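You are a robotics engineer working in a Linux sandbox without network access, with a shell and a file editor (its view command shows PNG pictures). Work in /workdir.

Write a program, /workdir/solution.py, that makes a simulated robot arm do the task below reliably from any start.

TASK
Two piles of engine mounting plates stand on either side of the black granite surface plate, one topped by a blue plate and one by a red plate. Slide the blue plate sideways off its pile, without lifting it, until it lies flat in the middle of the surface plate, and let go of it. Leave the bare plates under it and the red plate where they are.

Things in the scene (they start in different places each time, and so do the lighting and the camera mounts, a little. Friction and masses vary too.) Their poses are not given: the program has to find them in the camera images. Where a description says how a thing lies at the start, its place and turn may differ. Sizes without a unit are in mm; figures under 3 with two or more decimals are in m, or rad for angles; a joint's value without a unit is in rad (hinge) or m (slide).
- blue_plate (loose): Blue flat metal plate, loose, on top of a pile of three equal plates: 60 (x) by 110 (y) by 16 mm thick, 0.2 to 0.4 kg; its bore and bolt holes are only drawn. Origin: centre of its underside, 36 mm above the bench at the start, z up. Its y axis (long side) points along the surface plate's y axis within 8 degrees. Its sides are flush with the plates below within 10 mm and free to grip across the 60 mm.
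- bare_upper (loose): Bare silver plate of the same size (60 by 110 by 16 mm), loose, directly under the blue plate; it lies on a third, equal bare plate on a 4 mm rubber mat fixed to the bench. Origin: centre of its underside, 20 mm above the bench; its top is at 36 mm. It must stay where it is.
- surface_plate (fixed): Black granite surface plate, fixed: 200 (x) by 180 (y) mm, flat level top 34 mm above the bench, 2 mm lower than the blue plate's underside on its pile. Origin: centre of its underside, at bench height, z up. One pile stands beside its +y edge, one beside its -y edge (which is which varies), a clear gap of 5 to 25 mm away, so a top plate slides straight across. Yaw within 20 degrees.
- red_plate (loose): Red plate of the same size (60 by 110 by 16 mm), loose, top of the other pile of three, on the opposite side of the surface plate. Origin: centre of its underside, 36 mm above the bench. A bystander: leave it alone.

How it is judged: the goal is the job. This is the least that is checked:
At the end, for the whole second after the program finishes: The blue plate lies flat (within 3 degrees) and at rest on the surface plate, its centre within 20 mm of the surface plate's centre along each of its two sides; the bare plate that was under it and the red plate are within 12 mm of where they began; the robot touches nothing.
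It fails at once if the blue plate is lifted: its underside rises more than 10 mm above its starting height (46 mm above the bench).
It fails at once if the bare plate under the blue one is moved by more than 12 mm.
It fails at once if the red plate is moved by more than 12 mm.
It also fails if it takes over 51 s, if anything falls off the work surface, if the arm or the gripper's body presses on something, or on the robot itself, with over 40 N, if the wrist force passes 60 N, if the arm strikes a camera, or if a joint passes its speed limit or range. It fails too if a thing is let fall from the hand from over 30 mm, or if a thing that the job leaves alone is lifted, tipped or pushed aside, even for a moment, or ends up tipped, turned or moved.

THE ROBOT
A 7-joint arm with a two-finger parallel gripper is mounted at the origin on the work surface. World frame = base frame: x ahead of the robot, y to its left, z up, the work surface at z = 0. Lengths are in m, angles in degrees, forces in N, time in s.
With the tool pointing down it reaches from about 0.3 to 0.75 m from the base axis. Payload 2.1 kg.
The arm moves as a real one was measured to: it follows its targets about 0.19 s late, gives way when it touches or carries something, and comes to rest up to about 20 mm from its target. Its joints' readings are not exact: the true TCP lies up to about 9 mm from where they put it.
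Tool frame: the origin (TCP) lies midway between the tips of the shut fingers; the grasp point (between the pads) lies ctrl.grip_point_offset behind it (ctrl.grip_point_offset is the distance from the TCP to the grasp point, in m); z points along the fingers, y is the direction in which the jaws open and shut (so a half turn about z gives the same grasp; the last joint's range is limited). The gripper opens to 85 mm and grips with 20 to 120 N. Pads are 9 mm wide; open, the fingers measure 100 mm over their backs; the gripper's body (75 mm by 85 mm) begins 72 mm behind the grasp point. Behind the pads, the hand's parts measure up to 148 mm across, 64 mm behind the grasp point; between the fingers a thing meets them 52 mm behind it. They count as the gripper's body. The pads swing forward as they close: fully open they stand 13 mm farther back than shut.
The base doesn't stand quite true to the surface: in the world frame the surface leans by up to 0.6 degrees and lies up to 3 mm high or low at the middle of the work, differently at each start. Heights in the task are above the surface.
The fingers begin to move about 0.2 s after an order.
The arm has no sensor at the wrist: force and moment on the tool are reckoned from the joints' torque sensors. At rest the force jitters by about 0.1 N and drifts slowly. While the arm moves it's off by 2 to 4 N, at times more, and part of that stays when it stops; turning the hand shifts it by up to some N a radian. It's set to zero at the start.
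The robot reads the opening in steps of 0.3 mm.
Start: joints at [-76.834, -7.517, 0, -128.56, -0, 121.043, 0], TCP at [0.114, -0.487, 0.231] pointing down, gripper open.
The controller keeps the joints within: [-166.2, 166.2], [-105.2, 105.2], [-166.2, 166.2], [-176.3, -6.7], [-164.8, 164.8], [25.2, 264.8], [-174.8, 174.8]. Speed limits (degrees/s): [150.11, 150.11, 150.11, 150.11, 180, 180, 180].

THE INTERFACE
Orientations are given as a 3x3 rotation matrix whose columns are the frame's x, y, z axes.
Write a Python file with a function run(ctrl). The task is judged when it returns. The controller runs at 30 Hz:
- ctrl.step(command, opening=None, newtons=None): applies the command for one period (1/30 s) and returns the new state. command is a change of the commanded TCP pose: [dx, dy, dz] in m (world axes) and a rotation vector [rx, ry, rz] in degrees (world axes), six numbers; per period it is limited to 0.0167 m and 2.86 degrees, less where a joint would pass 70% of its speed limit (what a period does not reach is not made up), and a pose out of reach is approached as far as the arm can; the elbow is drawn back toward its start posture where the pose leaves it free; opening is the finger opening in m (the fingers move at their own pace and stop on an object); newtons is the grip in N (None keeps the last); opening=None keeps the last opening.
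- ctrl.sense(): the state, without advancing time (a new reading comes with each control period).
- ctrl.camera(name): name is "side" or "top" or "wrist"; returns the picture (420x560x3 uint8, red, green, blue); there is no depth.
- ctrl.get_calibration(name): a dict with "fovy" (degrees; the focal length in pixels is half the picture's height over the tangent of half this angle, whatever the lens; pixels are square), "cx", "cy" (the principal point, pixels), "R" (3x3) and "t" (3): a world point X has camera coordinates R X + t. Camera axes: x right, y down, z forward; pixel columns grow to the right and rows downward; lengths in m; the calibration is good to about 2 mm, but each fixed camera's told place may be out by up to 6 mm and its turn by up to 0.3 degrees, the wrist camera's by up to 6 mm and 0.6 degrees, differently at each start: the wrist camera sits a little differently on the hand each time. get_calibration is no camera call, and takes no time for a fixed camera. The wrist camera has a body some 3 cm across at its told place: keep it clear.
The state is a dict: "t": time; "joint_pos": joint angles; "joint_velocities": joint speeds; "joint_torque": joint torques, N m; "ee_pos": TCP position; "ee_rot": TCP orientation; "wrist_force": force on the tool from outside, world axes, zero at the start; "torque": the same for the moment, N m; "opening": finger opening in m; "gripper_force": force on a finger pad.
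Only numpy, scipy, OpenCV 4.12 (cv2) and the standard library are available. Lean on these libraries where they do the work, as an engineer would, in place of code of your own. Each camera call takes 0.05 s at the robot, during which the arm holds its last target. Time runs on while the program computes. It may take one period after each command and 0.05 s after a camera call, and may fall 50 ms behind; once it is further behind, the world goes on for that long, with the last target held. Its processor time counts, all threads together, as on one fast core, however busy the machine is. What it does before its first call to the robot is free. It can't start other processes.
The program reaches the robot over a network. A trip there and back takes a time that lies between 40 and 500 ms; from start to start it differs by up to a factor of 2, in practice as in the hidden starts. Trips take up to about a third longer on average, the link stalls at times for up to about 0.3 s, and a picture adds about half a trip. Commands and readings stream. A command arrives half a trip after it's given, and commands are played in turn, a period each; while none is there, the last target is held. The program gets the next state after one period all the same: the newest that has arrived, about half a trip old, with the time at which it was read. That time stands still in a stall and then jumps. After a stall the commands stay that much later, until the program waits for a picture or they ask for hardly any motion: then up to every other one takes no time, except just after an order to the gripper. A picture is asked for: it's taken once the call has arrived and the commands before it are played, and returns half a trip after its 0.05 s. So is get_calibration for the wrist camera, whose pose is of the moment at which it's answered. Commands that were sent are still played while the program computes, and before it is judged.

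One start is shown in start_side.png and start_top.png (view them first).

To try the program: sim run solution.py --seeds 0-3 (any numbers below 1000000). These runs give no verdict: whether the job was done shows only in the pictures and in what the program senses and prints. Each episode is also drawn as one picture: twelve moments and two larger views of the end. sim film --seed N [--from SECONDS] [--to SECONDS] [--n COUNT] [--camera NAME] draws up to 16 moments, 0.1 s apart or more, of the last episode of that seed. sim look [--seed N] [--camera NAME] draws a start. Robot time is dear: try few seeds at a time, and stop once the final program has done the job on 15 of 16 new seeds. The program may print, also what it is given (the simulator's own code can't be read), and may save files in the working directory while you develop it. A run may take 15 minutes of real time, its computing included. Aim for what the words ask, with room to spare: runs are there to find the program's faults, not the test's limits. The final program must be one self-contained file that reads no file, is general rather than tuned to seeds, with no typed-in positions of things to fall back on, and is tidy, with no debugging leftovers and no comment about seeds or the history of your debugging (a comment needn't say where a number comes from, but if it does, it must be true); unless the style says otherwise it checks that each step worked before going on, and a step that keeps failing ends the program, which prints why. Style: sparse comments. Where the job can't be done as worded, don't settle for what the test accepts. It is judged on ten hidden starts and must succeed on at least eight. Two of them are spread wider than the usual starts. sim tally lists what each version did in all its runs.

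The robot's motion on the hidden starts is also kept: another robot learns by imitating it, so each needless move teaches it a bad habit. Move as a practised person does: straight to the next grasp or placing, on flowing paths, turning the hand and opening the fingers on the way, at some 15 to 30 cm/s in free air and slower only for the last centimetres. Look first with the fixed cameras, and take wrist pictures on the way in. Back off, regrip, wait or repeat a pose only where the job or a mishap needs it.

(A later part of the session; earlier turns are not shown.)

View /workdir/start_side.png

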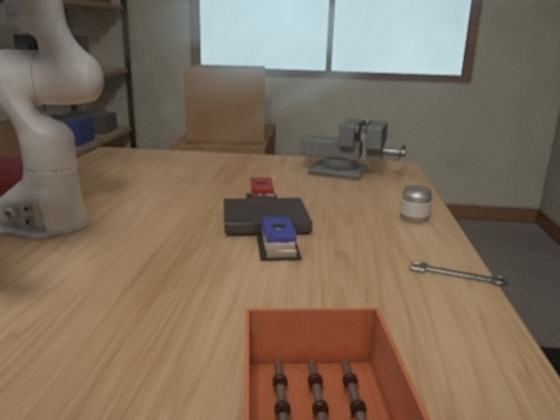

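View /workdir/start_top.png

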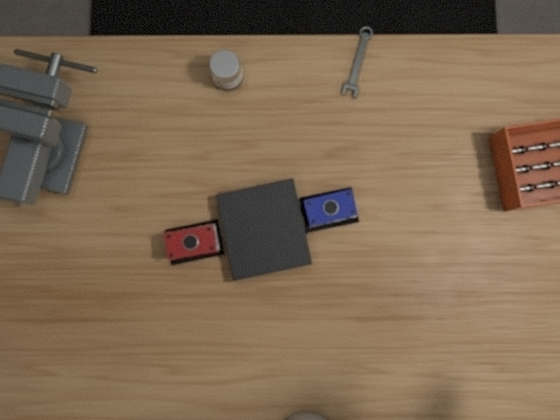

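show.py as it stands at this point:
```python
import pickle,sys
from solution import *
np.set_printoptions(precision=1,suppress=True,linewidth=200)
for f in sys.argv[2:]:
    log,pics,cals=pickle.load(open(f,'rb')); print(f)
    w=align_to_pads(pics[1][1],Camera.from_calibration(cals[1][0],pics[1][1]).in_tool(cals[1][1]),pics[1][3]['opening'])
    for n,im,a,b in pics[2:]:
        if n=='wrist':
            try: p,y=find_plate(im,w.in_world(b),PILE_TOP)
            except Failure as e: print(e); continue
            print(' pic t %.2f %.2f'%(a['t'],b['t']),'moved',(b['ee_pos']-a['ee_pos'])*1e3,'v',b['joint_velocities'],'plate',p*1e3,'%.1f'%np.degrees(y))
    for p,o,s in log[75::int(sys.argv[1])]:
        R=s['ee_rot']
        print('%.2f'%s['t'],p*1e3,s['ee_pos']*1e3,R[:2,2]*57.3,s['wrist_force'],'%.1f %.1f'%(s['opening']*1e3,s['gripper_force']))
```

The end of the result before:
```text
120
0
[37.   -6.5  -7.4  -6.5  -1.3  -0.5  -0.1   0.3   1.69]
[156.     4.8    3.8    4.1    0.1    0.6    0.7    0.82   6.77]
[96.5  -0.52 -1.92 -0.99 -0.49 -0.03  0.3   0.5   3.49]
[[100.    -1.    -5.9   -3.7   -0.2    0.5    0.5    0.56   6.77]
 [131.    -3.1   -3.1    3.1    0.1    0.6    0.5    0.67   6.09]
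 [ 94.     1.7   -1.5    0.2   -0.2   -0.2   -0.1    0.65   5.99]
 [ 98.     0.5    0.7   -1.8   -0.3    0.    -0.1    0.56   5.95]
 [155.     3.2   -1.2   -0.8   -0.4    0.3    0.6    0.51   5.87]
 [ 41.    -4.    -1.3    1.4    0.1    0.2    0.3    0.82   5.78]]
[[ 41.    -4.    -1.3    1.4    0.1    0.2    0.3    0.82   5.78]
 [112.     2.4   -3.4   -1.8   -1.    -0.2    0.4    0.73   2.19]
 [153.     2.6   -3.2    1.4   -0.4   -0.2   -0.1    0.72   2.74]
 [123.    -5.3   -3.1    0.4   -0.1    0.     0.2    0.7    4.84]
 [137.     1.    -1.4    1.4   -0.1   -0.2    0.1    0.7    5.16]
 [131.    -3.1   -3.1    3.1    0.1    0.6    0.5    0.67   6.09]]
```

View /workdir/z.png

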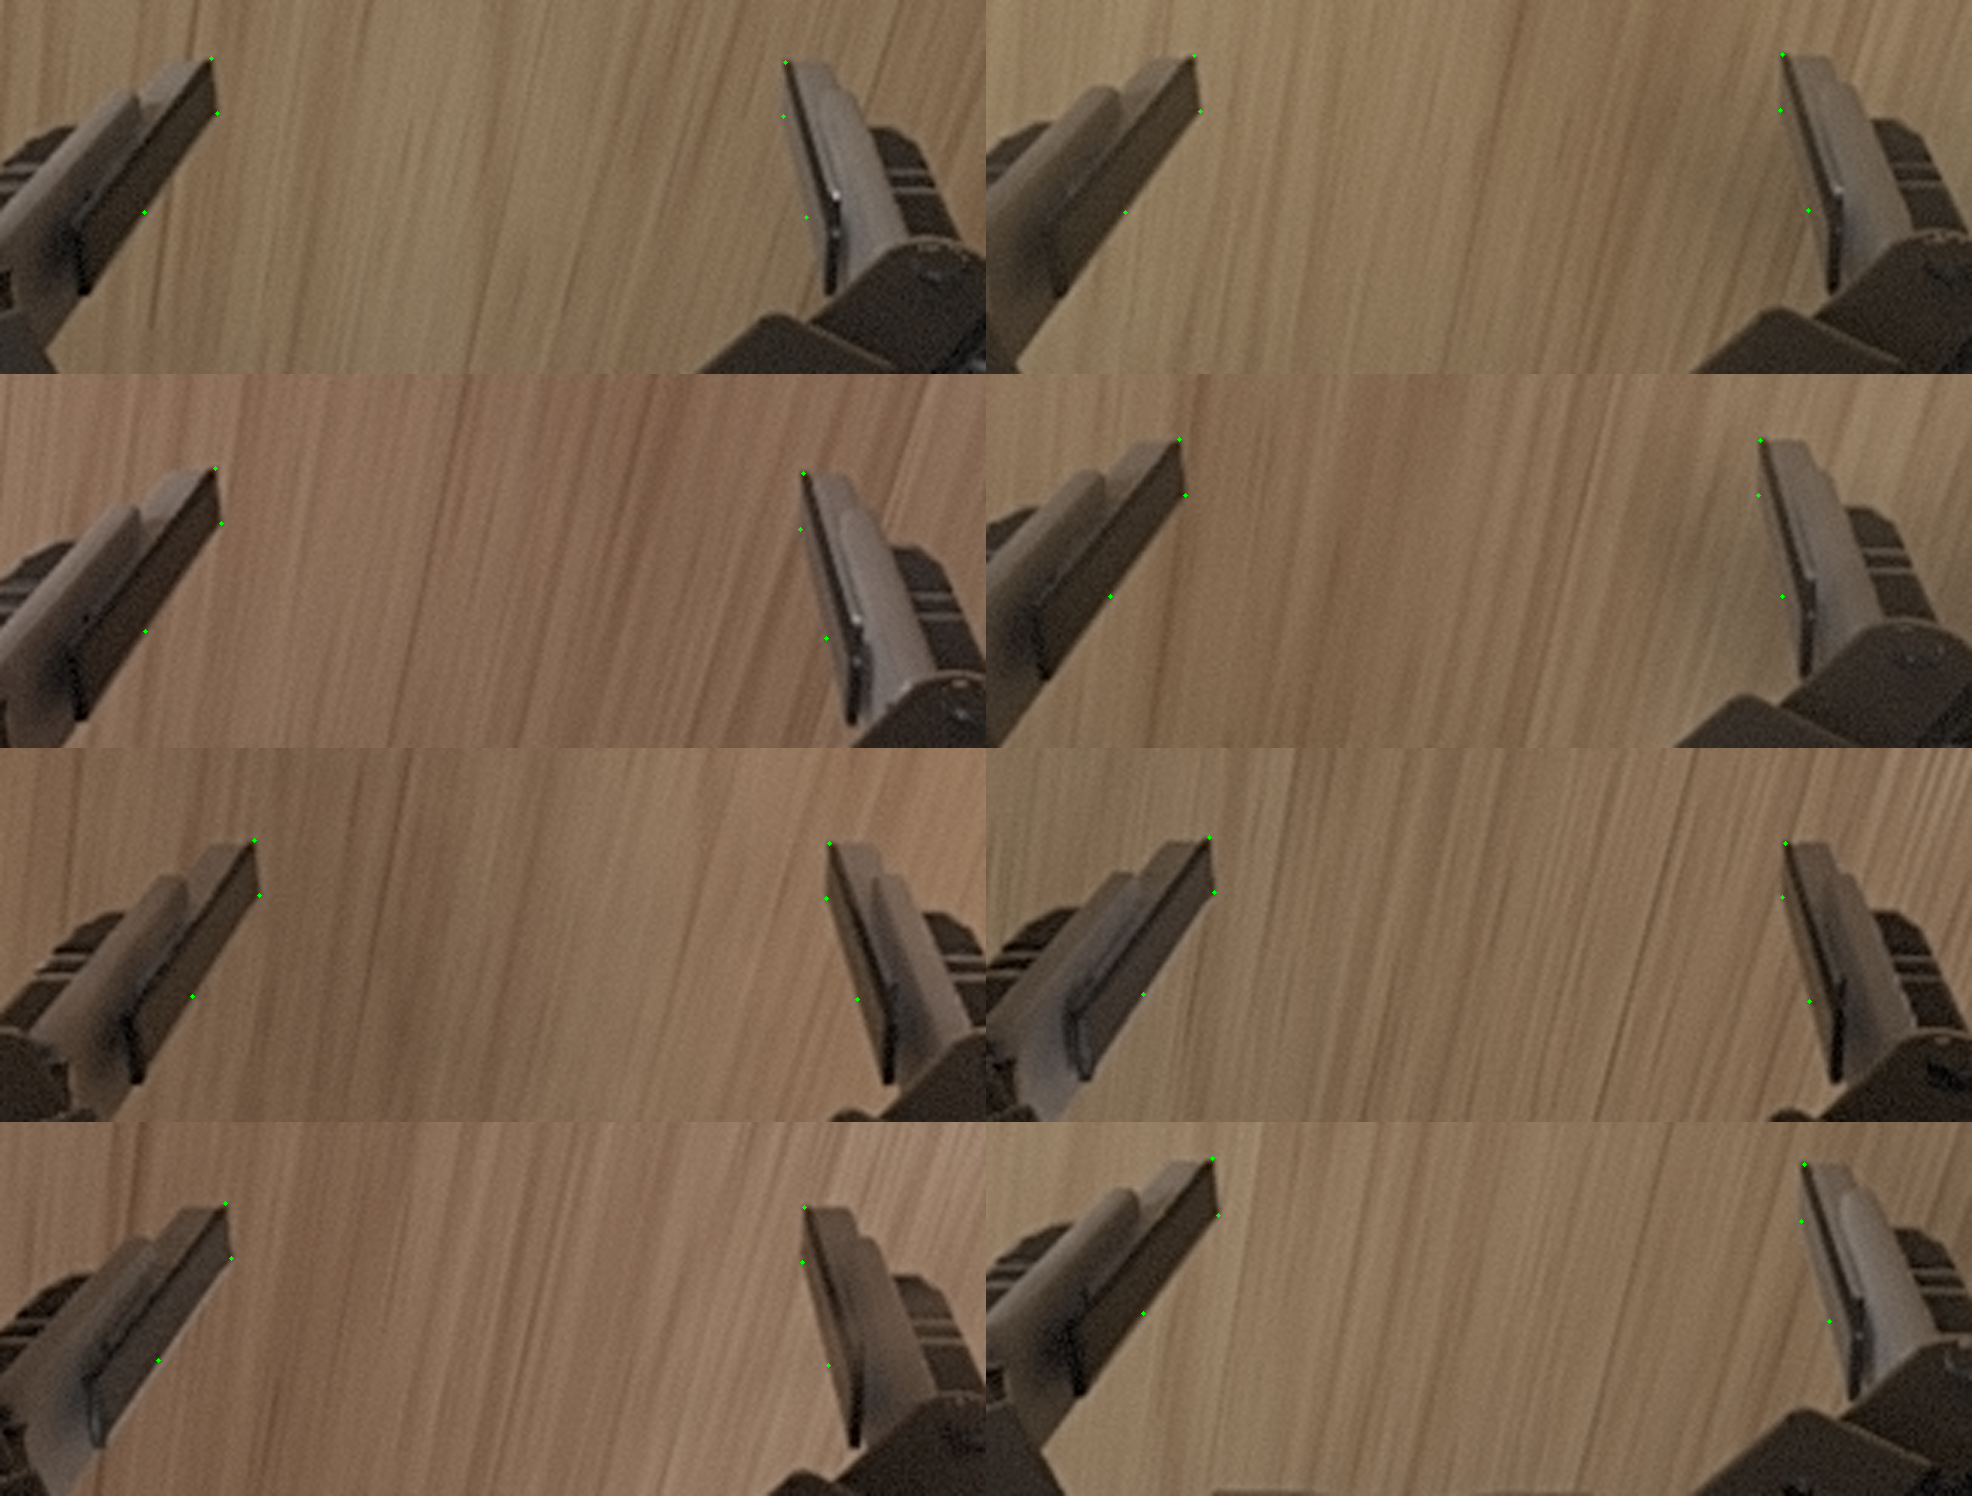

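```bash
cd /workdir; mkdir -p old; mv data/r*.pkl old/; cat solution.py wrap.txt > dev.py; sim run dev.py --seeds 4,15,29,43,54; python3 show.py 6 data/r*.pkl; sim tally
```

```text
seed 4: ran (13.2 s)
  peaks (forces smoothed over 0.04 s; joint_speed as a share of its limit): {'wrist_N': 5.82, 'joint_speed': 0.27}
  printed:
    Done: the blue plate lies -2, -4 mm from the middle
    t 10.65
    data/r21884740.pkl
seed 15: ran (14.86 s)
  peaks (forces smoothed over 0.04 s; joint_speed as a share of its limit): {'wrist_N': 6.12, 'joint_speed': 0.32}
  printed:
    Done: the blue plate lies 1, -3 mm from the middle
    t 12.375
    data/r21886057.pkl
seed 29: ran (11.73 s)
  peaks (forces smoothed over 0.04 s; joint_speed as a share of its limit): {'wrist_N': 8.05, 'joint_speed': 0.26}
  printed:
    Done: the blue plate lies -0, -1 mm from the middle
    t 9.3083
    data/r21884164.pkl
seed 43: ran (11.75 s)
  peaks (forces smoothed over 0.04 s; joint_speed as a share of its limit): {'wrist_N': 6.38, 'joint_speed': 0.23}
  printed:
    Done: the blue plate lies -0, -3 mm from the middle
    t 9.3417
    data/r21883822.pkl
seed 54: ran (13.44 s)
  peaks (forces smoothed over 0.04 s; joint_speed as a share of its limit): {'wrist_N': 6.74, 'joint_speed': 0.27}
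  printed:
    Done: the blue plate lies -4, -1 mm from the middle
    t 10.9917
    data/r21894365.pkl
seed 4 drawn, picture: /workdir/pics/film_17_4.png
seed 15 drawn, picture: /workdir/pics/film_17_15.png
seed 29 drawn, picture: /workdir/pics/film_17_29.png
seed 43 drawn, picture: /workdir/pics/film_17_43.png
seed 54 drawn, picture: /workdir/pics/film_17_54.png
5 run
data/r21883822.pkl
 pic t 3.42 3.77 moved [ 2.3 -4.7  2.9] v [ 3.4 -0.  -3.3  0.3 -0.  -0.   0.1] plate [ 553.8 -363.7   61.4] 15.7
 pic t 9.06 9.34 moved [-1.   0.1 -0.6] v [ 0.7 -0.  -0.7 -0.1  0.2  0.  -0.1] plate [ 516.8 -211.6   57.3] 17.1
 pic t 9.84 10.12 moved [-0.  0. -0.] v [ 0.6 -0.  -0.5  0.   0.1 -0.  -0. ] plate [ 517.2 -211.5   57.6] 17.1
3.13 [ 555.7 -355.4  102. ] [ 543.2 -345.6  122.9] [-0.3  0.8] [ 0.1 -0.1  0.6] 85.4 0.0
3.35 [ 555.7 -355.4  102. ] [ 548.8 -348.    96.9] [-0.6  1.1] [-0.2 -0.1 -1.4] 85.4 0.0
3.90 [ 555.9 -356.3  100.4] [ 550.9 -354.3   98. ] [-0.7  0.2] [ 0.1 -0.2 -1. ] 85.4 0.0
4.08 [ 557.9 -362.2   81.5] [ 550.7 -354.5   97.9] [-0.8  0.1] [ 0.  -0.  -0.9] 85.4 0.0
4.28 [ 558.7 -364.6   56.2] [ 549.2 -356.6   96.6] [-1.  -0.1] [-0.1 -0.1  0.1] 85.4 0.0
4.50 [ 558.7 -364.6   50.3] [ 549.6 -360.5   78.8] [-0.9 -0.3] [-0.5  0.4 -0.1] 85.4 0.0
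4.70 [ 558.7 -364.6   50.3] [ 549.3 -361.5   52.2] [-1.1 -0. ] [ 0.2 -0.1 -1. ] 85.4 0.0
4.90 [ 558.7 -364.6   50.3] [ 549.9 -362.2   45. ] [-1.2 -0. ] [-0.4 -0.1 -0.8] 85.4 0.0
5.09 [ 558.7 -364.6   50.3] [ 552.7 -363.3   47.2] [-1.  -0.2] [-0.2  0.4 -1. ] 85.4 0.0
5.29 [ 558.7 -364.6   50.3] [ 553.1 -363.6   47.5] [-0.9 -0.2] [-0.3  0.4 -1.4] 77.1 0.0
5.49 [ 558.7 -364.5   50.2] [ 554.2 -364.2   48.6] [-0.8 -0.3] [-0.5  0.4 -2.6] 58.2 28.3
5.70 [ 556.9 -357.9   49.9] [ 553.9 -364.1   47.9] [-0.9 -0.3] [-1.1  0.6  1.6] 58.2 28.6
5.90 [ 551.3 -337.4   50. ] [ 554.  -364.    47.9] [-0.9 -0.3] [-1.5 -0.2  2.5] 58.2 28.7
6.09 [ 544.9 -314.    50.3] [ 556.  -360.    47.9] [-0.9 -0.3] [-1.2 -1.7  2. ] 58.2 28.7
6.28 [ 538.5 -290.6   50.6] [ 557.3 -342.9   47.8] [-0.7 -0.3] [-0.5 -1.   3.2] 58.2 28.7
6.49 [ 532.2 -267.2   51.2] [ 553.2 -316.7   47.5] [-0.7 -0.2] [ 0.1 -0.2  2.8] 58.2 28.7
6.68 [ 525.8 -243.8   51.5] [ 546.5 -292.8   46.9] [-0.8 -0.1] [-0.4 -0.3  1.1] 58.2 28.6
6.90 [ 519.7 -221.3   51.3] [ 538.5 -266.9   46. ] [-0.9 -0.1] [-1.3 -2.3  0.2] 58.2 28.6
7.10 [ 516.5 -209.6   51.1] [ 530.6 -242.9   44.7] [-1.1 -0. ] [-1.6  0.4  3.1] 58.2 29.0
7.29 [ 516.3 -208.8   51.1] [ 524.7 -222.8   44.6] [-1.1 -0.1] [-1.3  0.8 -0.6] 58.2 28.5
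7.50 [ 516.3 -208.8   51.1] [ 519.7 -211.8   44.5] [-1.3 -0. ] [-0.9  0.6 -0.3] 58.2 28.4
7.68 [ 516.3 -208.8   51.1] [ 518.4 -211.3   44.5] [-1.3  0.1] [-0.4  0.5 -0.3] 58.2 28.4
7.88 [ 516.3 -208.8   51.1] [ 518.2 -211.6   44.5] [-1.3  0.1] [-0.4  0.5 -0.1] 58.2 28.4
8.10 [ 516.3 -208.8   52.2] [ 518.1 -212.1   44.7] [-1.3  0. ] [-0.7  0.1  0.7] 82.9 0.0
8.30 [ 516.3 -208.8   74.2] [ 518.3 -212.4   45.4] [-1.2 -0. ] [-0.7  0.4  0.3] 84.9 0.0
8.50 [ 516.3 -208.8  108.2] [ 519.8 -212.8   48.5] [-0.9 -0.2] [-1.4  1.3 -0.3] 84.9 0.0
8.69 [ 516.3 -208.8  116.1] [ 523.6 -214.5   69. ] [-0.  -0.5] [-1.7  0.7 -1.2] 84.9 0.0
8.90 [ 516.3 -208.8  116.1] [ 522.2 -214.3  103.9] [ 0.3 -0.9] [-1.   0.   0.6] 84.9 0.0
9.36 [ 516.3 -208.8  116.1] [ 521.2 -214.   114.8] [ 0.5 -1. ] [-0.3 -0.  -0. ] 84.9 0.0
9.57 [ 516.3 -208.8  116.1] [ 521.2 -214.   114.8] [ 0.5 -1. ] [-0.1  0.1 -0. ] 84.9 0.0
9.78 [ 516.3 -208.8  116.1] [ 521.2 -214.   114.7] [ 0.5 -1. ] [-0.1  0.1 -0.1] 84.9 0.0
data/r21884164.pkl
 pic t 3.11 3.38 moved [-0.5 -1.  -0.8] v [ 6.9  0.  -6.2  0.  -0.6  0.   1.1] plate [ 390.8 -235.8   58.7] -8.0
 pic t 8.85 9.31 moved [-0.6 -0.1  0.3] v [ 0.6  0.  -0.5  0.  -0.  -0.   0.1] plate [435.3 -78.6  55.3] -7.6
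 pic t 9.81 10.08 moved [0.  0.1 0. ] v [ 1.4 -0.  -1.4  0.1  0.   0.   0. ] plate [435.3 -78.5  55.1] -7.6
3.43 [ 391.2 -231.2  101.8] [ 387.3 -228.3  100.2] [-0.7  1. ] [ 1.2 -0.6 -0.7] 85.4 0.0
3.66 [ 392.9 -234.7   88.7] [ 387.7 -227.7  100.3] [-0.7  1. ] [ 1.1 -0.8 -0.7] 85.4 0.0
3.86 [ 394.6 -238.1   59.4] [ 387.9 -229.6  100.2] [-0.7  0.8] [ 0.9 -0.8 -0.1] 85.4 0.0
4.06 [ 394.8 -238.4   45.8] [ 390.3 -235.3   88.3] [-0.4  0.1] [ 1.7 -1.7  0.3] 85.4 0.0
4.26 [ 394.8 -238.4   45.5] [ 390.8 -237.6   60.7] [-0.5  0.3] [ 1.  -1.9  0.7] 85.4 0.0
4.43 [ 394.8 -238.4   45.5] [ 389.3 -235.8   44.5] [-0.8  0.9] [ 0.8 -1.1 -0.3] 85.4 0.0
4.66 [ 394.8 -238.4   45.5] [ 389.4 -235.3   42.6] [-0.9  0.9] [ 0.6 -0.9  0.2] 85.4 0.0
4.84 [ 394.8 -238.4   45.5] [ 389.5 -235.3   42.5] [-0.9  0.9] [ 0.5 -1.1  0.1] 85.4 0.0
5.06 [ 394.8 -238.4   45.5] [ 389.4 -235.7   42.4] [-0.9  0.8] [ 0.8 -1.3 -0.1] 65.8 0.0
5.25 [ 395.  -237.6   45.1] [ 390.5 -236.6   43.3] [-0.8  0.6] [ 0.9 -0.3 -3. ] 58.5 29.0
5.45 [ 398.  -225.9   44.4] [ 390.4 -236.6   43.2] [-0.9  0.5] [0.2 0.2 2.4] 58.5 29.5
5.66 [ 403.7 -203.3   44.6] [ 391.  -235.8   43.2] [-0.9  0.5] [ 0.2 -2.   1.7] 58.5 29.5
5.86 [ 409.7 -179.9   44.4] [ 397.5 -224.4   43.1] [-0.9  0.5] [-0.5 -2.7  0.9] 58.5 29.4
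6.06 [ 415.7 -156.5   44.2] [ 407.6 -202.5   42.8] [-1.   0.4] [ 0.7 -2.   2.4] 58.5 29.4
6.25 [ 421.7 -133.1   44.3] [ 414.3 -179.3   42.4] [-1.1  0.4] [ 1.  -2.7  1.7] 58.5 29.3
6.45 [ 427.7 -109.8   44.4] [ 419.7 -154.9   41.6] [-1.2  0.4] [ 0.  -1.8  0.7] 58.5 29.3
6.64 [433.2 -88.   44.1] [ 424.8 -132.1   41.1] [-1.3  0.3] [ 0.9 -3.  -0.6] 58.5 29.2
6.84 [435.5 -78.9  43.9] [ 429.5 -107.9   40.1] [-1.4  0.3] [ 1.6 -2.9 -0.4] 58.5 29.2
7.05 [435.6 -78.6  43.8] [434.  -86.6  40. ] [-1.5  0.3] [ 1.  -2.  -1.5] 58.5 29.2
7.26 [435.6 -78.6  43.8] [435.3 -78.7  39.9] [-1.5  0.3] [ 0.3 -2.9 -1.4] 58.5 29.2
7.46 [435.6 -78.6  42.9] [435.3 -78.6  39.9] [-1.5  0.2] [-0.  -2.4  0.3] 58.5 29.3
7.64 [435.6 -78.6  42.9] [435.4 -78.7  39.8] [-1.5  0.2] [-0.3 -2.3  1.1] 58.5 29.4
7.86 [435.6 -78.6  43.3] [435.1 -79.5  39.7] [-1.5  0.1] [ 0.1 -3.  -0.5] 78.1 0.0
8.05 [435.6 -78.6  60.2] [434.9 -80.2  39.6] [-1.5  0. ] [ 0.  -2.9 -0.5] 84.9 0.0
8.26 [435.6 -78.6  95.8] [435.5 -80.5  40.5] [-1.4 -0. ] [-0.4 -2.5 -1.2] 84.9 0.0
8.43 [435.6 -78.6 107.9] [439.3 -81.2  53. ] [-0.6 -0.2] [ 0.8 -2.4 -1.4] 84.9 0.0
8.64 [435.6 -78.6 107.9] [439.9 -82.   87.1] [-0.3 -0.7] [ 1.  -1.  -0.4] 84.9 0.0
8.85 [435.6 -78.6 107.9] [440.7 -82.1 106.7] [ 0.4 -1.1] [ 1.2 -1.3  0.9] 84.9 0.0
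9.51 [435.6 -78.6 107.9] [440.2 -82.2 107. ] [ 0.3 -1. ] [ 1.4 -1.7  0.1] 84.9 0.0
9.71 [435.6 -78.6 107.9] [440.2 -82.1 107. ] [ 0.3 -1. ] [ 1.3 -1.8  0.2] 84.9 0.0
data/r21884740.pkl
 pic t 4.36 4.87 moved [ 3.7 -5.2  0.8] v [ 4.8  0.  -4.8  0.4  1.9  0.  -0. ] plate [678.5 -69.6  57.5] -17.4
 pic t 10.30 10.65 moved [-0.4 -0.3 -0.2] v [ 0.4  0.  -0.5 -0.   0.2  0.  -0. ] plate [707.6  85.2  56.7] -15.8
 pic t 11.15 11.48 moved [-0.   0.1 -0. ] v [ 0.4  0.  -0.5 -0.   0.3 -0.  -0. ] plate [707.7  85.4  57.2] -15.8
3.29 [ 599.2 -117.   171.2] [ 501.5 -176.2  199.1] [-0.7 -0.4] [0.4 2.  0.8] 85.4 0.0
3.48 [640.1 -85.9 150.1] [ 542.4 -145.3  189.2] [-0.6 -0.5] [1.6 2.2 0.1] 85.4 0.0
3.67 [667.2 -65.2 121.2] [ 584.2 -113.1  175.9] [-0.3 -0.4] [ 0.8  2.9 -0.3] 85.4 0.0
3.89 [671.7 -61.8 103.7] [627.9 -80.5 152.8] [-0.1 -0.1] [1.2 2.7 0.2] 85.4 0.0
3.97 [671.7 -61.7 102. ] [639.7 -71.2 141.8] [-0.3  0. ] [0.8 2.7 0.8] 85.4 0.0
4.29 [671.7 -61.7 102. ] [660.2 -58.   98.3] [-1.5  0.5] [ 0.9  1.6 -0.8] 85.4 0.0
4.97 [672.7 -62.1 100.5] [664.9 -63.8  97.2] [-1.4 -0.6] [0.8 2.3 0.3] 85.4 0.0
5.20 [680.8 -65.3  82.7] [665.1 -64.   97.2] [-1.4 -0.6] [0.9 2.4 0.4] 85.4 0.0
5.40 [685.2 -67.1  56.2] [665.3 -65.5  96.2] [-1.4 -0.8] [0.7 2.9 1. ] 85.4 0.0
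5.60 [685.4 -67.2  47.2] [669.4 -68.2  84. ] [-1.2 -1.1] [0.4 3.  0.7] 85.4 0.0
5.79 [685.4 -67.2  47.2] [672.9 -69.2  57.7] [-1.3 -1. ] [ 0.2  3.1 -0.6] 85.4 0.0
6.00 [685.4 -67.2  47.2] [674.2 -69.2  41.5] [-1.5 -0.8] [ 0.2  2.5 -0.4] 85.4 0.0
6.19 [685.4 -67.2  47.2] [677.1 -69.   43. ] [-1.3 -0.8] [ 0.4  2.3 -0.1] 85.4 0.0
6.40 [685.4 -67.2  47.2] [678.5 -68.8  43.8] [-1.2 -0.7] [0.4 1.7 0.6] 85.4 0.0
6.59 [685.4 -67.2  47.2] [678.4 -68.9  43.5] [-1.2 -0.7] [0.3 1.9 0.5] 63.3 0.0
6.79 [685.7 -65.5  48.1] [679.4 -69.   44. ] [-1.1 -0.7] [0.5 1.7 2.8] 58.5 30.1
6.99 [688.1 -50.8  48.1] [679.6 -69.   44. ] [-1.1 -0.7] [0.5 1.4 1.9] 58.5 30.0
7.20 [692.  -27.2  48.1] [680.  -67.6  44.1] [-1.1 -0.8] [1.4 0.4 0.9] 58.5 29.9
7.40 [695.9  -3.2  47.8] [681.3 -53.4  44.1] [-1.1 -0.6] [ 1.1  1.7 -1. ] 58.5 29.8
7.60 [699.8  20.8  47. ] [683.5 -27.4  44.1] [-1.1 -0.5] [ 0.2  2.2 -2.6] 58.5 29.7
7.79 [703.8  44.8  45.7] [687.3  -2.7  44. ] [-0.8 -0.5] [ 1.4  2.5 -2.4] 58.5 29.8
7.99 [707.7  68.6  44.7] [692.4  20.5  43.6] [-0.4 -0.6] [ 1.2  3.2 -1.2] 58.5 29.8
8.20 [710.5  85.8  44.1] [698.1  44.7  42.9] [ 0.  -0.5] [ 1.5  3.2 -2.3] 58.5 29.7
8.40 [711.   88.7  43.9] [703.1  68.1  42.6] [ 0.3 -0.5] [0.8 2.7 1. ] 58.5 30.0
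8.60 [711.   88.7  43.9] [706.3  84.7  42.6] [ 0.4 -0.5] [0.7 2.3 0.3] 58.5 29.9
8.78 [711.   88.7  43.9] [707.5  87.4  42.6] [ 0.4 -0.5] [0.5 1.8 0.6] 58.5 30.0
8.97 [711.   88.7  43.9] [708.   86.7  42.6] [ 0.4 -0.4] [0.5 1.5 0.7] 58.5 30.0
9.20 [711.   88.7  43.9] [708.   86.3  42.2] [ 0.3 -0.5] [0.7 1.6 0.3] 66.8 0.0
9.39 [711.   88.7  51.9] [708.   85.7  41.4] [ 0.3 -0.6] [0.6 1.4 0.2] 84.9 0.0
9.60 [711.   88.7  85.9] [708.3  85.7  41.5] [ 0.3 -0.6] [0.5 1.3 0.2] 84.9 0.0
9.79 [711.   88.7 107.9] [710.7  86.2  46.3] [ 0.4 -0.6] [ 1.   1.1 -1.2] 84.9 0.0
9.98 [711.   88.7 108.9] [714.8  86.5  70.3] [ 0.3 -0.6] [ 1.8  2.1 -0.6] 84.9 0.0
10.20 [711.   88.7 108.9] [716.1  86.8 102.1] [ 0.6 -0.6] [0.3 3.4 1.6] 84.9 0.0
10.73 [711.   88.7 108.9] [715.5  86.6 106.2] [ 0.6 -0.7] [-0.3  2.4  0.6] 84.9 0.0
10.94 [711.   88.7 108.9] [715.5  86.6 106.2] [ 0.6 -0.7] [-0.4  2.5  0.6] 84.9 0.0
11.15 [711.   88.7 108.9] [715.5  86.6 106.1] [ 0.6 -0.7] [-0.4  2.5  0.6] 84.9 0.0
data/r21886057.pkl
 pic t 5.20 5.51 moved [4.7 0.6 1. ] v [ 6.7  0.  -7.1  1.5  4.   0.   0.1] plate [614.2 326.8  56.7] -17.4
 pic t 12.07 12.38 moved [-1.4 -0.6 -0.9] v [ 0.2  0.  -0.3 -0.2  0.1 -0.  -0.1] plate [558.4 176.6  52.4] -17.0
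 pic t 12.88 13.18 moved [-0. -0. -0.] v [ 0.2 -0.  -0.2 -0.   0.1  0.  -0. ] plate [559.1 177.   53.2] -17.1
3.22 [457.   23.1 205.3] [393.2 -72.4 214.9] [-0.8 -1.3] [ 0.2 -0.3 -0. ] 85.4 0.0
3.43 [483.4  72.2 199.3] [421.6 -19.4 212.2] [-0.4 -1.2] [-0.5  0.   1.1] 85.4 0.0
3.63 [509.  121.5 192.1] [447.3  28.  207.3] [-0.3 -1.3] [-0.7 -0.1  0.5] 85.4 0.0
3.83 [533.7 171.  183.2] [472.3  74.4 201.9] [-0.2 -1.7] [-0.3 -0.2  1.4] 85.4 0.0
4.03 [557.3 220.5 172. ] [495.8 119.3 196.3] [-0.1 -2. ] [-0.9 -0.7  0.4] 85.4 0.0
4.22 [579.7 269.5 156.7] [521.7 169.8 188.8] [ 0.4 -1.7] [-0.7 -0.2  0.2] 85.4 0.0
4.42 [598.7 313.4 134.1] [547.5 219.1 177.8] [ 1.  -0.7] [-0.8 -1.2  1.2] 85.4 0.0
4.63 [606.5 332.5 109.4] [572.6 272.3 158.5] [0.9 0.1] [ 0.2 -0.9  1.4] 85.4 0.0
4.83 [606.9 333.6 102.1] [589.3 313.1 134. ] [0.5 0.5] [1.2 0.7 0.5] 85.4 0.0
5.03 [606.9 333.6 102. ] [596.1 331.6 103.4] [-0.6  0.1] [0.4 0.3 0.6] 85.4 0.0
5.53 [606.9 333.5 102. ] [605.1 330.5  94.9] [-0.3 -0.8] [ 0.4 -1.1  1.1] 85.4 0.0
5.73 [610.4 332.2  93.5] [604.9 331.5  94.7] [-0.3 -0.8] [ 0.2 -0.8  1.1] 85.4 0.0
5.94 [615.4 330.3  66.4] [605.3 330.3  93.7] [-0.4 -0.9] [ 0.3 -1.6  1.3] 85.4 0.0
6.14 [616.  330.   49.5] [606.1 325.1  87. ] [-0.6 -1.5] [-0.2 -0.3  2.4] 85.4 0.0
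6.34 [616.  330.   48.7] [608.7 322.6  65.2] [-0.7 -1.6] [ 0.8 -1.   0.7] 85.4 0.0
6.54 [616.  330.   48.7] [608.1 322.4  44.9] [-1.  -1.6] [ 0.6 -0.7 -0.1] 85.4 0.0
6.57 [616.  330.   48.7] [608.  322.5  43.9] [-1.  -1.6] [ 0.9 -0.4 -0.1] 85.4 0.0
6.92 [616.  330.   48.7] [610.  324.9  44.5] [-0.9 -1.4] [ 0.7 -0.2  1.2] 85.4 0.0
7.14 [616.  330.   48.7] [610.1 324.9  44.4] [-0.9 -1.4] [ 0.7 -0.5  1.2] 85.4 0.0
7.33 [616.  330.   48.7] [610.2 324.6  43.8] [-1.  -1.4] [ 0.6 -0.6  1.1] 85.4 0.0
7.54 [616.  330.   48.7] [610.2 324.9  43.4] [-1.  -1.4] [ 0.6 -0.7  1.1] 73.3 0.0
7.73 [615.9 329.7  49.7] [611.5 325.6  44.4] [-0.9 -1.3] [-0.5 -0.5 -1.8] 58.2 29.1
7.93 [612.6 321.   49.9] [611.5 325.6  44. ] [-1.  -1.4] [-0.4 -0.8  2.7] 58.2 29.5
8.14 [604.6 300.2  50.1] [611.7 325.8  44. ] [-1.  -1.4] [-0.4 -0.9  2.9] 58.2 29.5
8.34 [596.1 277.8  50.2] [611.9 325.8  44. ] [-1.  -1.3] [-0.2 -0.   2.2] 58.2 29.4
8.53 [587.5 255.5  50.2] [613.5 322.4  44. ] [-0.9 -1.2] [0.5 0.8 2.7] 58.2 29.5
8.73 [579.  233.1  50.3] [611.9 306.6  43.9] [-0.7 -1.3] [0.6 1.1 2. ] 58.2 29.4
8.93 [570.4 210.8  50.3] [605.4 284.3  43.6] [-0.7 -1.4] [0.4 0.1 1.5] 58.2 29.4
9.12 [562.2 189.2  50.1] [596.6 260.   42.9] [-0.9 -1.4] [1.  0.  1.1] 58.2 29.3
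9.32 [557.9 178.   49.9] [587.1 236.7  42. ] [-1.  -1.5] [ 0.5 -0.5 -0.2] 58.2 29.3
9.53 [557.6 177.2  49.9] [577.1 212.7  41. ] [-1.2 -1.5] [ 0.8 -0.2 -1. ] 58.2 29.1
9.72 [557.6 177.2  49.9] [568.6 191.5  40.2] [-1.3 -1.6] [-0.8 -0.7 -0.7] 58.2 29.2
9.92 [557.6 177.2  49.9] [561.7 177.7  40. ] [-1.4 -1.6] [-0.1 -0.7 -1.7] 58.2 29.2
10.12 [557.6 177.2  49.3] [558.6 175.7  40. ] [-1.5 -1.6] [-0.2 -0.  -0.7] 58.2 29.2
10.32 [557.6 177.2  49.3] [558.5 175.7  40. ] [-1.5 -1.5] [-0.1  0.1 -0.3] 58.2 29.2
10.53 [557.6 177.2  49.3] [558.5 175.9  40. ] [-1.5 -1.5] [-0.   0.1 -0.4] 58.2 29.2
10.74 [557.6 177.2  49.3] [558.4 176.   40. ] [-1.5 -1.5] [-0.2 -0.   0.8] 60.7 0.0
10.94 [557.6 177.2  54. ] [559.3 176.4  41.9] [-1.3 -1.4] [-0.6  0.   1.3] 84.9 0.0
11.14 [557.6 177.2  85. ] [559.9 176.7  43.1] [-1.2 -1.3] [-0.8 -0.3  1.3] 84.9 0.0
11.33 [557.6 177.2 111.8] [559.8 176.5  43. ] [-1.2 -1.3] [-0.8 -0.5  1.3] 84.9 0.0
11.54 [557.6 177.2 114.3] [561.7 176.8  46.8] [-0.9 -1.2] [-0.7 -0.6 -0.1] 84.9 0.0
11.72 [557.6 177.2 114.3] [565.5 177.6  68. ] [-0.  -0.9] [ 0.5 -1.  -0.4] 84.9 0.0
11.93 [557.6 177.2 114.3] [564.5 176.9 102.8] [ 0.4 -0.9] [ 0.2 -0.9  1.8] 84.9 0.0
12.45 [557.6 177.2 114.3] [563.  176.5 111.9] [ 0.5 -0.9] [-0.2 -0.8  1.5] 84.9 0.0
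12.65 [557.6 177.2 114.3] [563.  176.5 111.9] [ 0.5 -0.9] [-0.2 -0.9  1.5] 84.9 0.0
12.84 [557.6 177.2 114.3] [563.  176.5 111.9] [ 0.5 -0.9] [-0.2 -1.1  1.5] 84.9 0.0
data/r21894365.pkl
 pic t 4.25 4.56 moved [2.5 0.2 0.8] v [ 9.7 -0.  -8.7  0.1 -1.4 -0.   1.9] plate [424.7 131.3  55.3] 1.4
 pic t 10.69 10.99 moved [-0.6 -0.   0. ] v [ 0.2  0.  -0.3 -0.1  0.  -0.  -0. ] plate [441.7 -26.8  52.3] 0.2
 pic t 11.49 11.78 moved [0. 0. 0.] v [ 0.3 -0.  -0.2  0.  -0.   0.   0.1] plate [441.8 -26.7  52.4] 0.2
3.18 [408.5  40.6 170.1] [378.3 -53.7 197.4] [-1.2 -0.4] [-0.7 -0.4 -0.6] 85.4 0.0
3.38 [420.   91.  149.4] [390.1  -6.1 186.7] [-0.7 -1.3] [-0.   0.1  0.4] 85.4 0.0
3.58 [426.3 125.5 121.1] [400.8  46.4 169.3] [-0.2 -1.5] [ 0.2 -0.1  0.3] 85.4 0.0
3.78 [427.2 131.4 103.7] [410.8  93.2 148.9] [ 0.2 -1.6] [-1.1  1.   0.7] 85.4 0.0
3.98 [427.2 131.5 102. ] [415.8 120.7 123.4] [ 0.1 -1.6] [-0.5  0.9  0.3] 85.4 0.0
4.17 [427.2 131.5 102. ] [416.5 128.1 104.1] [-0.8 -0.8] [-1.1  0.1  0.2] 85.4 0.0
4.69 [427.6 131.7 100.1] [419.4 129.1 102. ] [-1.  -0.2] [-0.7  0.2 -0.3] 85.4 0.0
4.89 [430.5 133.5  79.1] [419.4 129.4 102.1] [-1.  -0.3] [-0.8  0.4 -0.1] 85.4 0.0
5.08 [432.2 134.6  50.3] [420.4 128.3 101.2] [-0.8 -0.5] [-0.8  0.3  0.4] 85.4 0.0
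5.28 [432.3 134.7  40.7] [425.9 128.8  85.8] [-0.2 -1. ] [-0.2  0.4  0.4] 85.4 0.0
5.50 [432.3 134.7  40.6] [426.7 130.2  54.1] [-0.6 -0.7] [-0.4  1.  -0.4] 85.4 0.0
5.69 [432.3 134.7  40.6] [423.5 130.9  38.4] [-1.5 -0.1] [-0.7  1.   0. ] 85.4 0.0
5.90 [432.3 134.7  41.2] [424.6 131.9  38.1] [-1.4 -0.2] [-1.1  0.4  0.2] 85.4 0.0
6.09 [432.3 134.7  41.2] [425.6 132.3  38.4] [-1.3 -0.4] [-1.   0.4  0.4] 85.4 0.0
6.30 [432.3 134.7  41.2] [426.  131.7  38.2] [-1.3 -0.5] [-0.9  0.5  0.1] 78.1 0.0
6.50 [432.3 134.7  41.1] [427.7 131.6  39.1] [-1.  -0.6] [-0.4  1.  -2.8] 58.5 29.5
6.70 [432.7 129.9  40.6] [427.6 131.4  38.6] [-1.  -0.7] [-1.8  0.7  3.9] 58.5 30.1
6.90 [434.3 110.6  41.1] [427.8 131.4  38.6] [-1.  -0.8] [-1.9  1.5  4.1] 58.5 30.1
7.10 [436.2  86.6  41.6] [429.2 127.   38.6] [-1.  -0.8] [-1.2  2.1  3.1] 58.5 30.0
7.30 [438.2  62.5  41.8] [434.2 108.5  38.6] [-1.1 -0.8] [-0.8  1.6  2.1] 58.5 30.0
7.50 [440.2  38.5  41.6] [439.1  84.4  38.5] [-1.1 -0.8] [-2.3  0.8  2.2] 58.5 29.9
7.70 [442.1  14.4  41.4] [441.1  59.8  38. ] [-1.3 -0.8] [-2.1  0.6  1.8] 58.5 29.8
7.90 [444.1  -9.3  41.1] [442.3  35.   37.4] [-1.4 -0.8] [-1.   1.2  0.9] 58.5 29.8
8.10 [445.3 -24.   40.6] [442.   10.1  36.5] [-1.6 -0.8] [-1.1  0.3 -3.4] 58.5 29.5
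8.30 [445.4 -25.7  39.5] [441.9 -13.1  36.4] [-1.7 -0.8] [-1.3 -0.5 -3.1] 58.5 29.6
8.50 [445.4 -25.7  39.5] [441.4 -25.7  36.3] [-1.7 -0.8] [-0.9  0.1 -2. ] 58.5 29.6
8.70 [445.4 -25.7  38.3] [441.3 -26.4  36.3] [-1.7 -0.8] [-0.7  0.7 -1.8] 58.5 29.6
8.89 [445.4 -25.7  36.5] [441.3 -26.4  36.3] [-1.7 -0.8] [-0.7  0.7 -1.8] 58.5 29.6
9.10 [445.4 -25.7  34.7] [441.5 -26.4  36.3] [-1.6 -0.8] [-1.1  0.6 -0.6] 58.5 29.7
9.30 [445.4 -25.7  34.1] [441.9 -26.4  36.2] [-1.5 -0.8] [-1.   0.5  0.3] 58.5 29.7
9.50 [445.4 -25.7  34.1] [442.2 -26.4  36.1] [-1.4 -0.8] [-1.2  0.5  1. ] 58.5 29.8
9.69 [445.4 -25.7  35.1] [442.5 -26.5  35.8] [-1.3 -0.8] [-0.8  0.1  1.2] 79.4 0.0
9.90 [445.4 -25.7  57.2] [442.7 -26.8  35.9] [-1.3 -0.8] [-1.   0.3  1. ] 84.9 0.0
10.09 [445.4 -25.7  91.1] [442.7 -27.1  36. ] [-1.2 -0.8] [-1.2  0.2  0.2] 84.9 0.0
10.30 [445.4 -25.7  99.1] [447.1 -27.8  50.2] [-0.6 -0.8] [-1.9  0.4 -0.4] 84.9 0.0
10.50 [445.4 -25.7  99.1] [450.1 -28.8  82.7] [-0.1 -1. ] [-0.5  0.3  0.3] 84.9 0.0
10.69 [445.4 -25.7  99.1] [451.1 -28.5  97.9] [ 0.5 -1.1] [-0.1  0.8  1.3] 84.9 0.0
11.18 [445.4 -25.7  99.1] [450.5 -28.6  97.9] [ 0.5 -1.1] [-0.4  0.3  0.5] 84.9 0.0
11.40 [445.4 -25.7  99.1] [450.5 -28.6  97.9] [ 0.5 -1.1] [-0.3  0.2  0.3] 84.9 0.0
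version 1, grab.py: 6 runs, on seeds 0-5; peak wrist force 0 N, highest fall 0 mm, largest shift of a thing to be left alone 0 mm
version 2, probe.py: 3 runs, on seeds 0-2; peak wrist force 10 N, highest fall 0 mm, largest shift of a thing to be left alone 0 mm
version 3, dev.py: 3 runs, on seeds 0-1,5; peak wrist force 7 N, highest fall 0 mm, largest shift of a thing to be left alone 0 mm
version 4, dev.py: 5 runs, on seeds 4,15,29,43,54; peak wrist force 8 N, highest fall 0 mm, largest shift of a thing to be left alone 0 mm
The program as it stands hasn't run.
```

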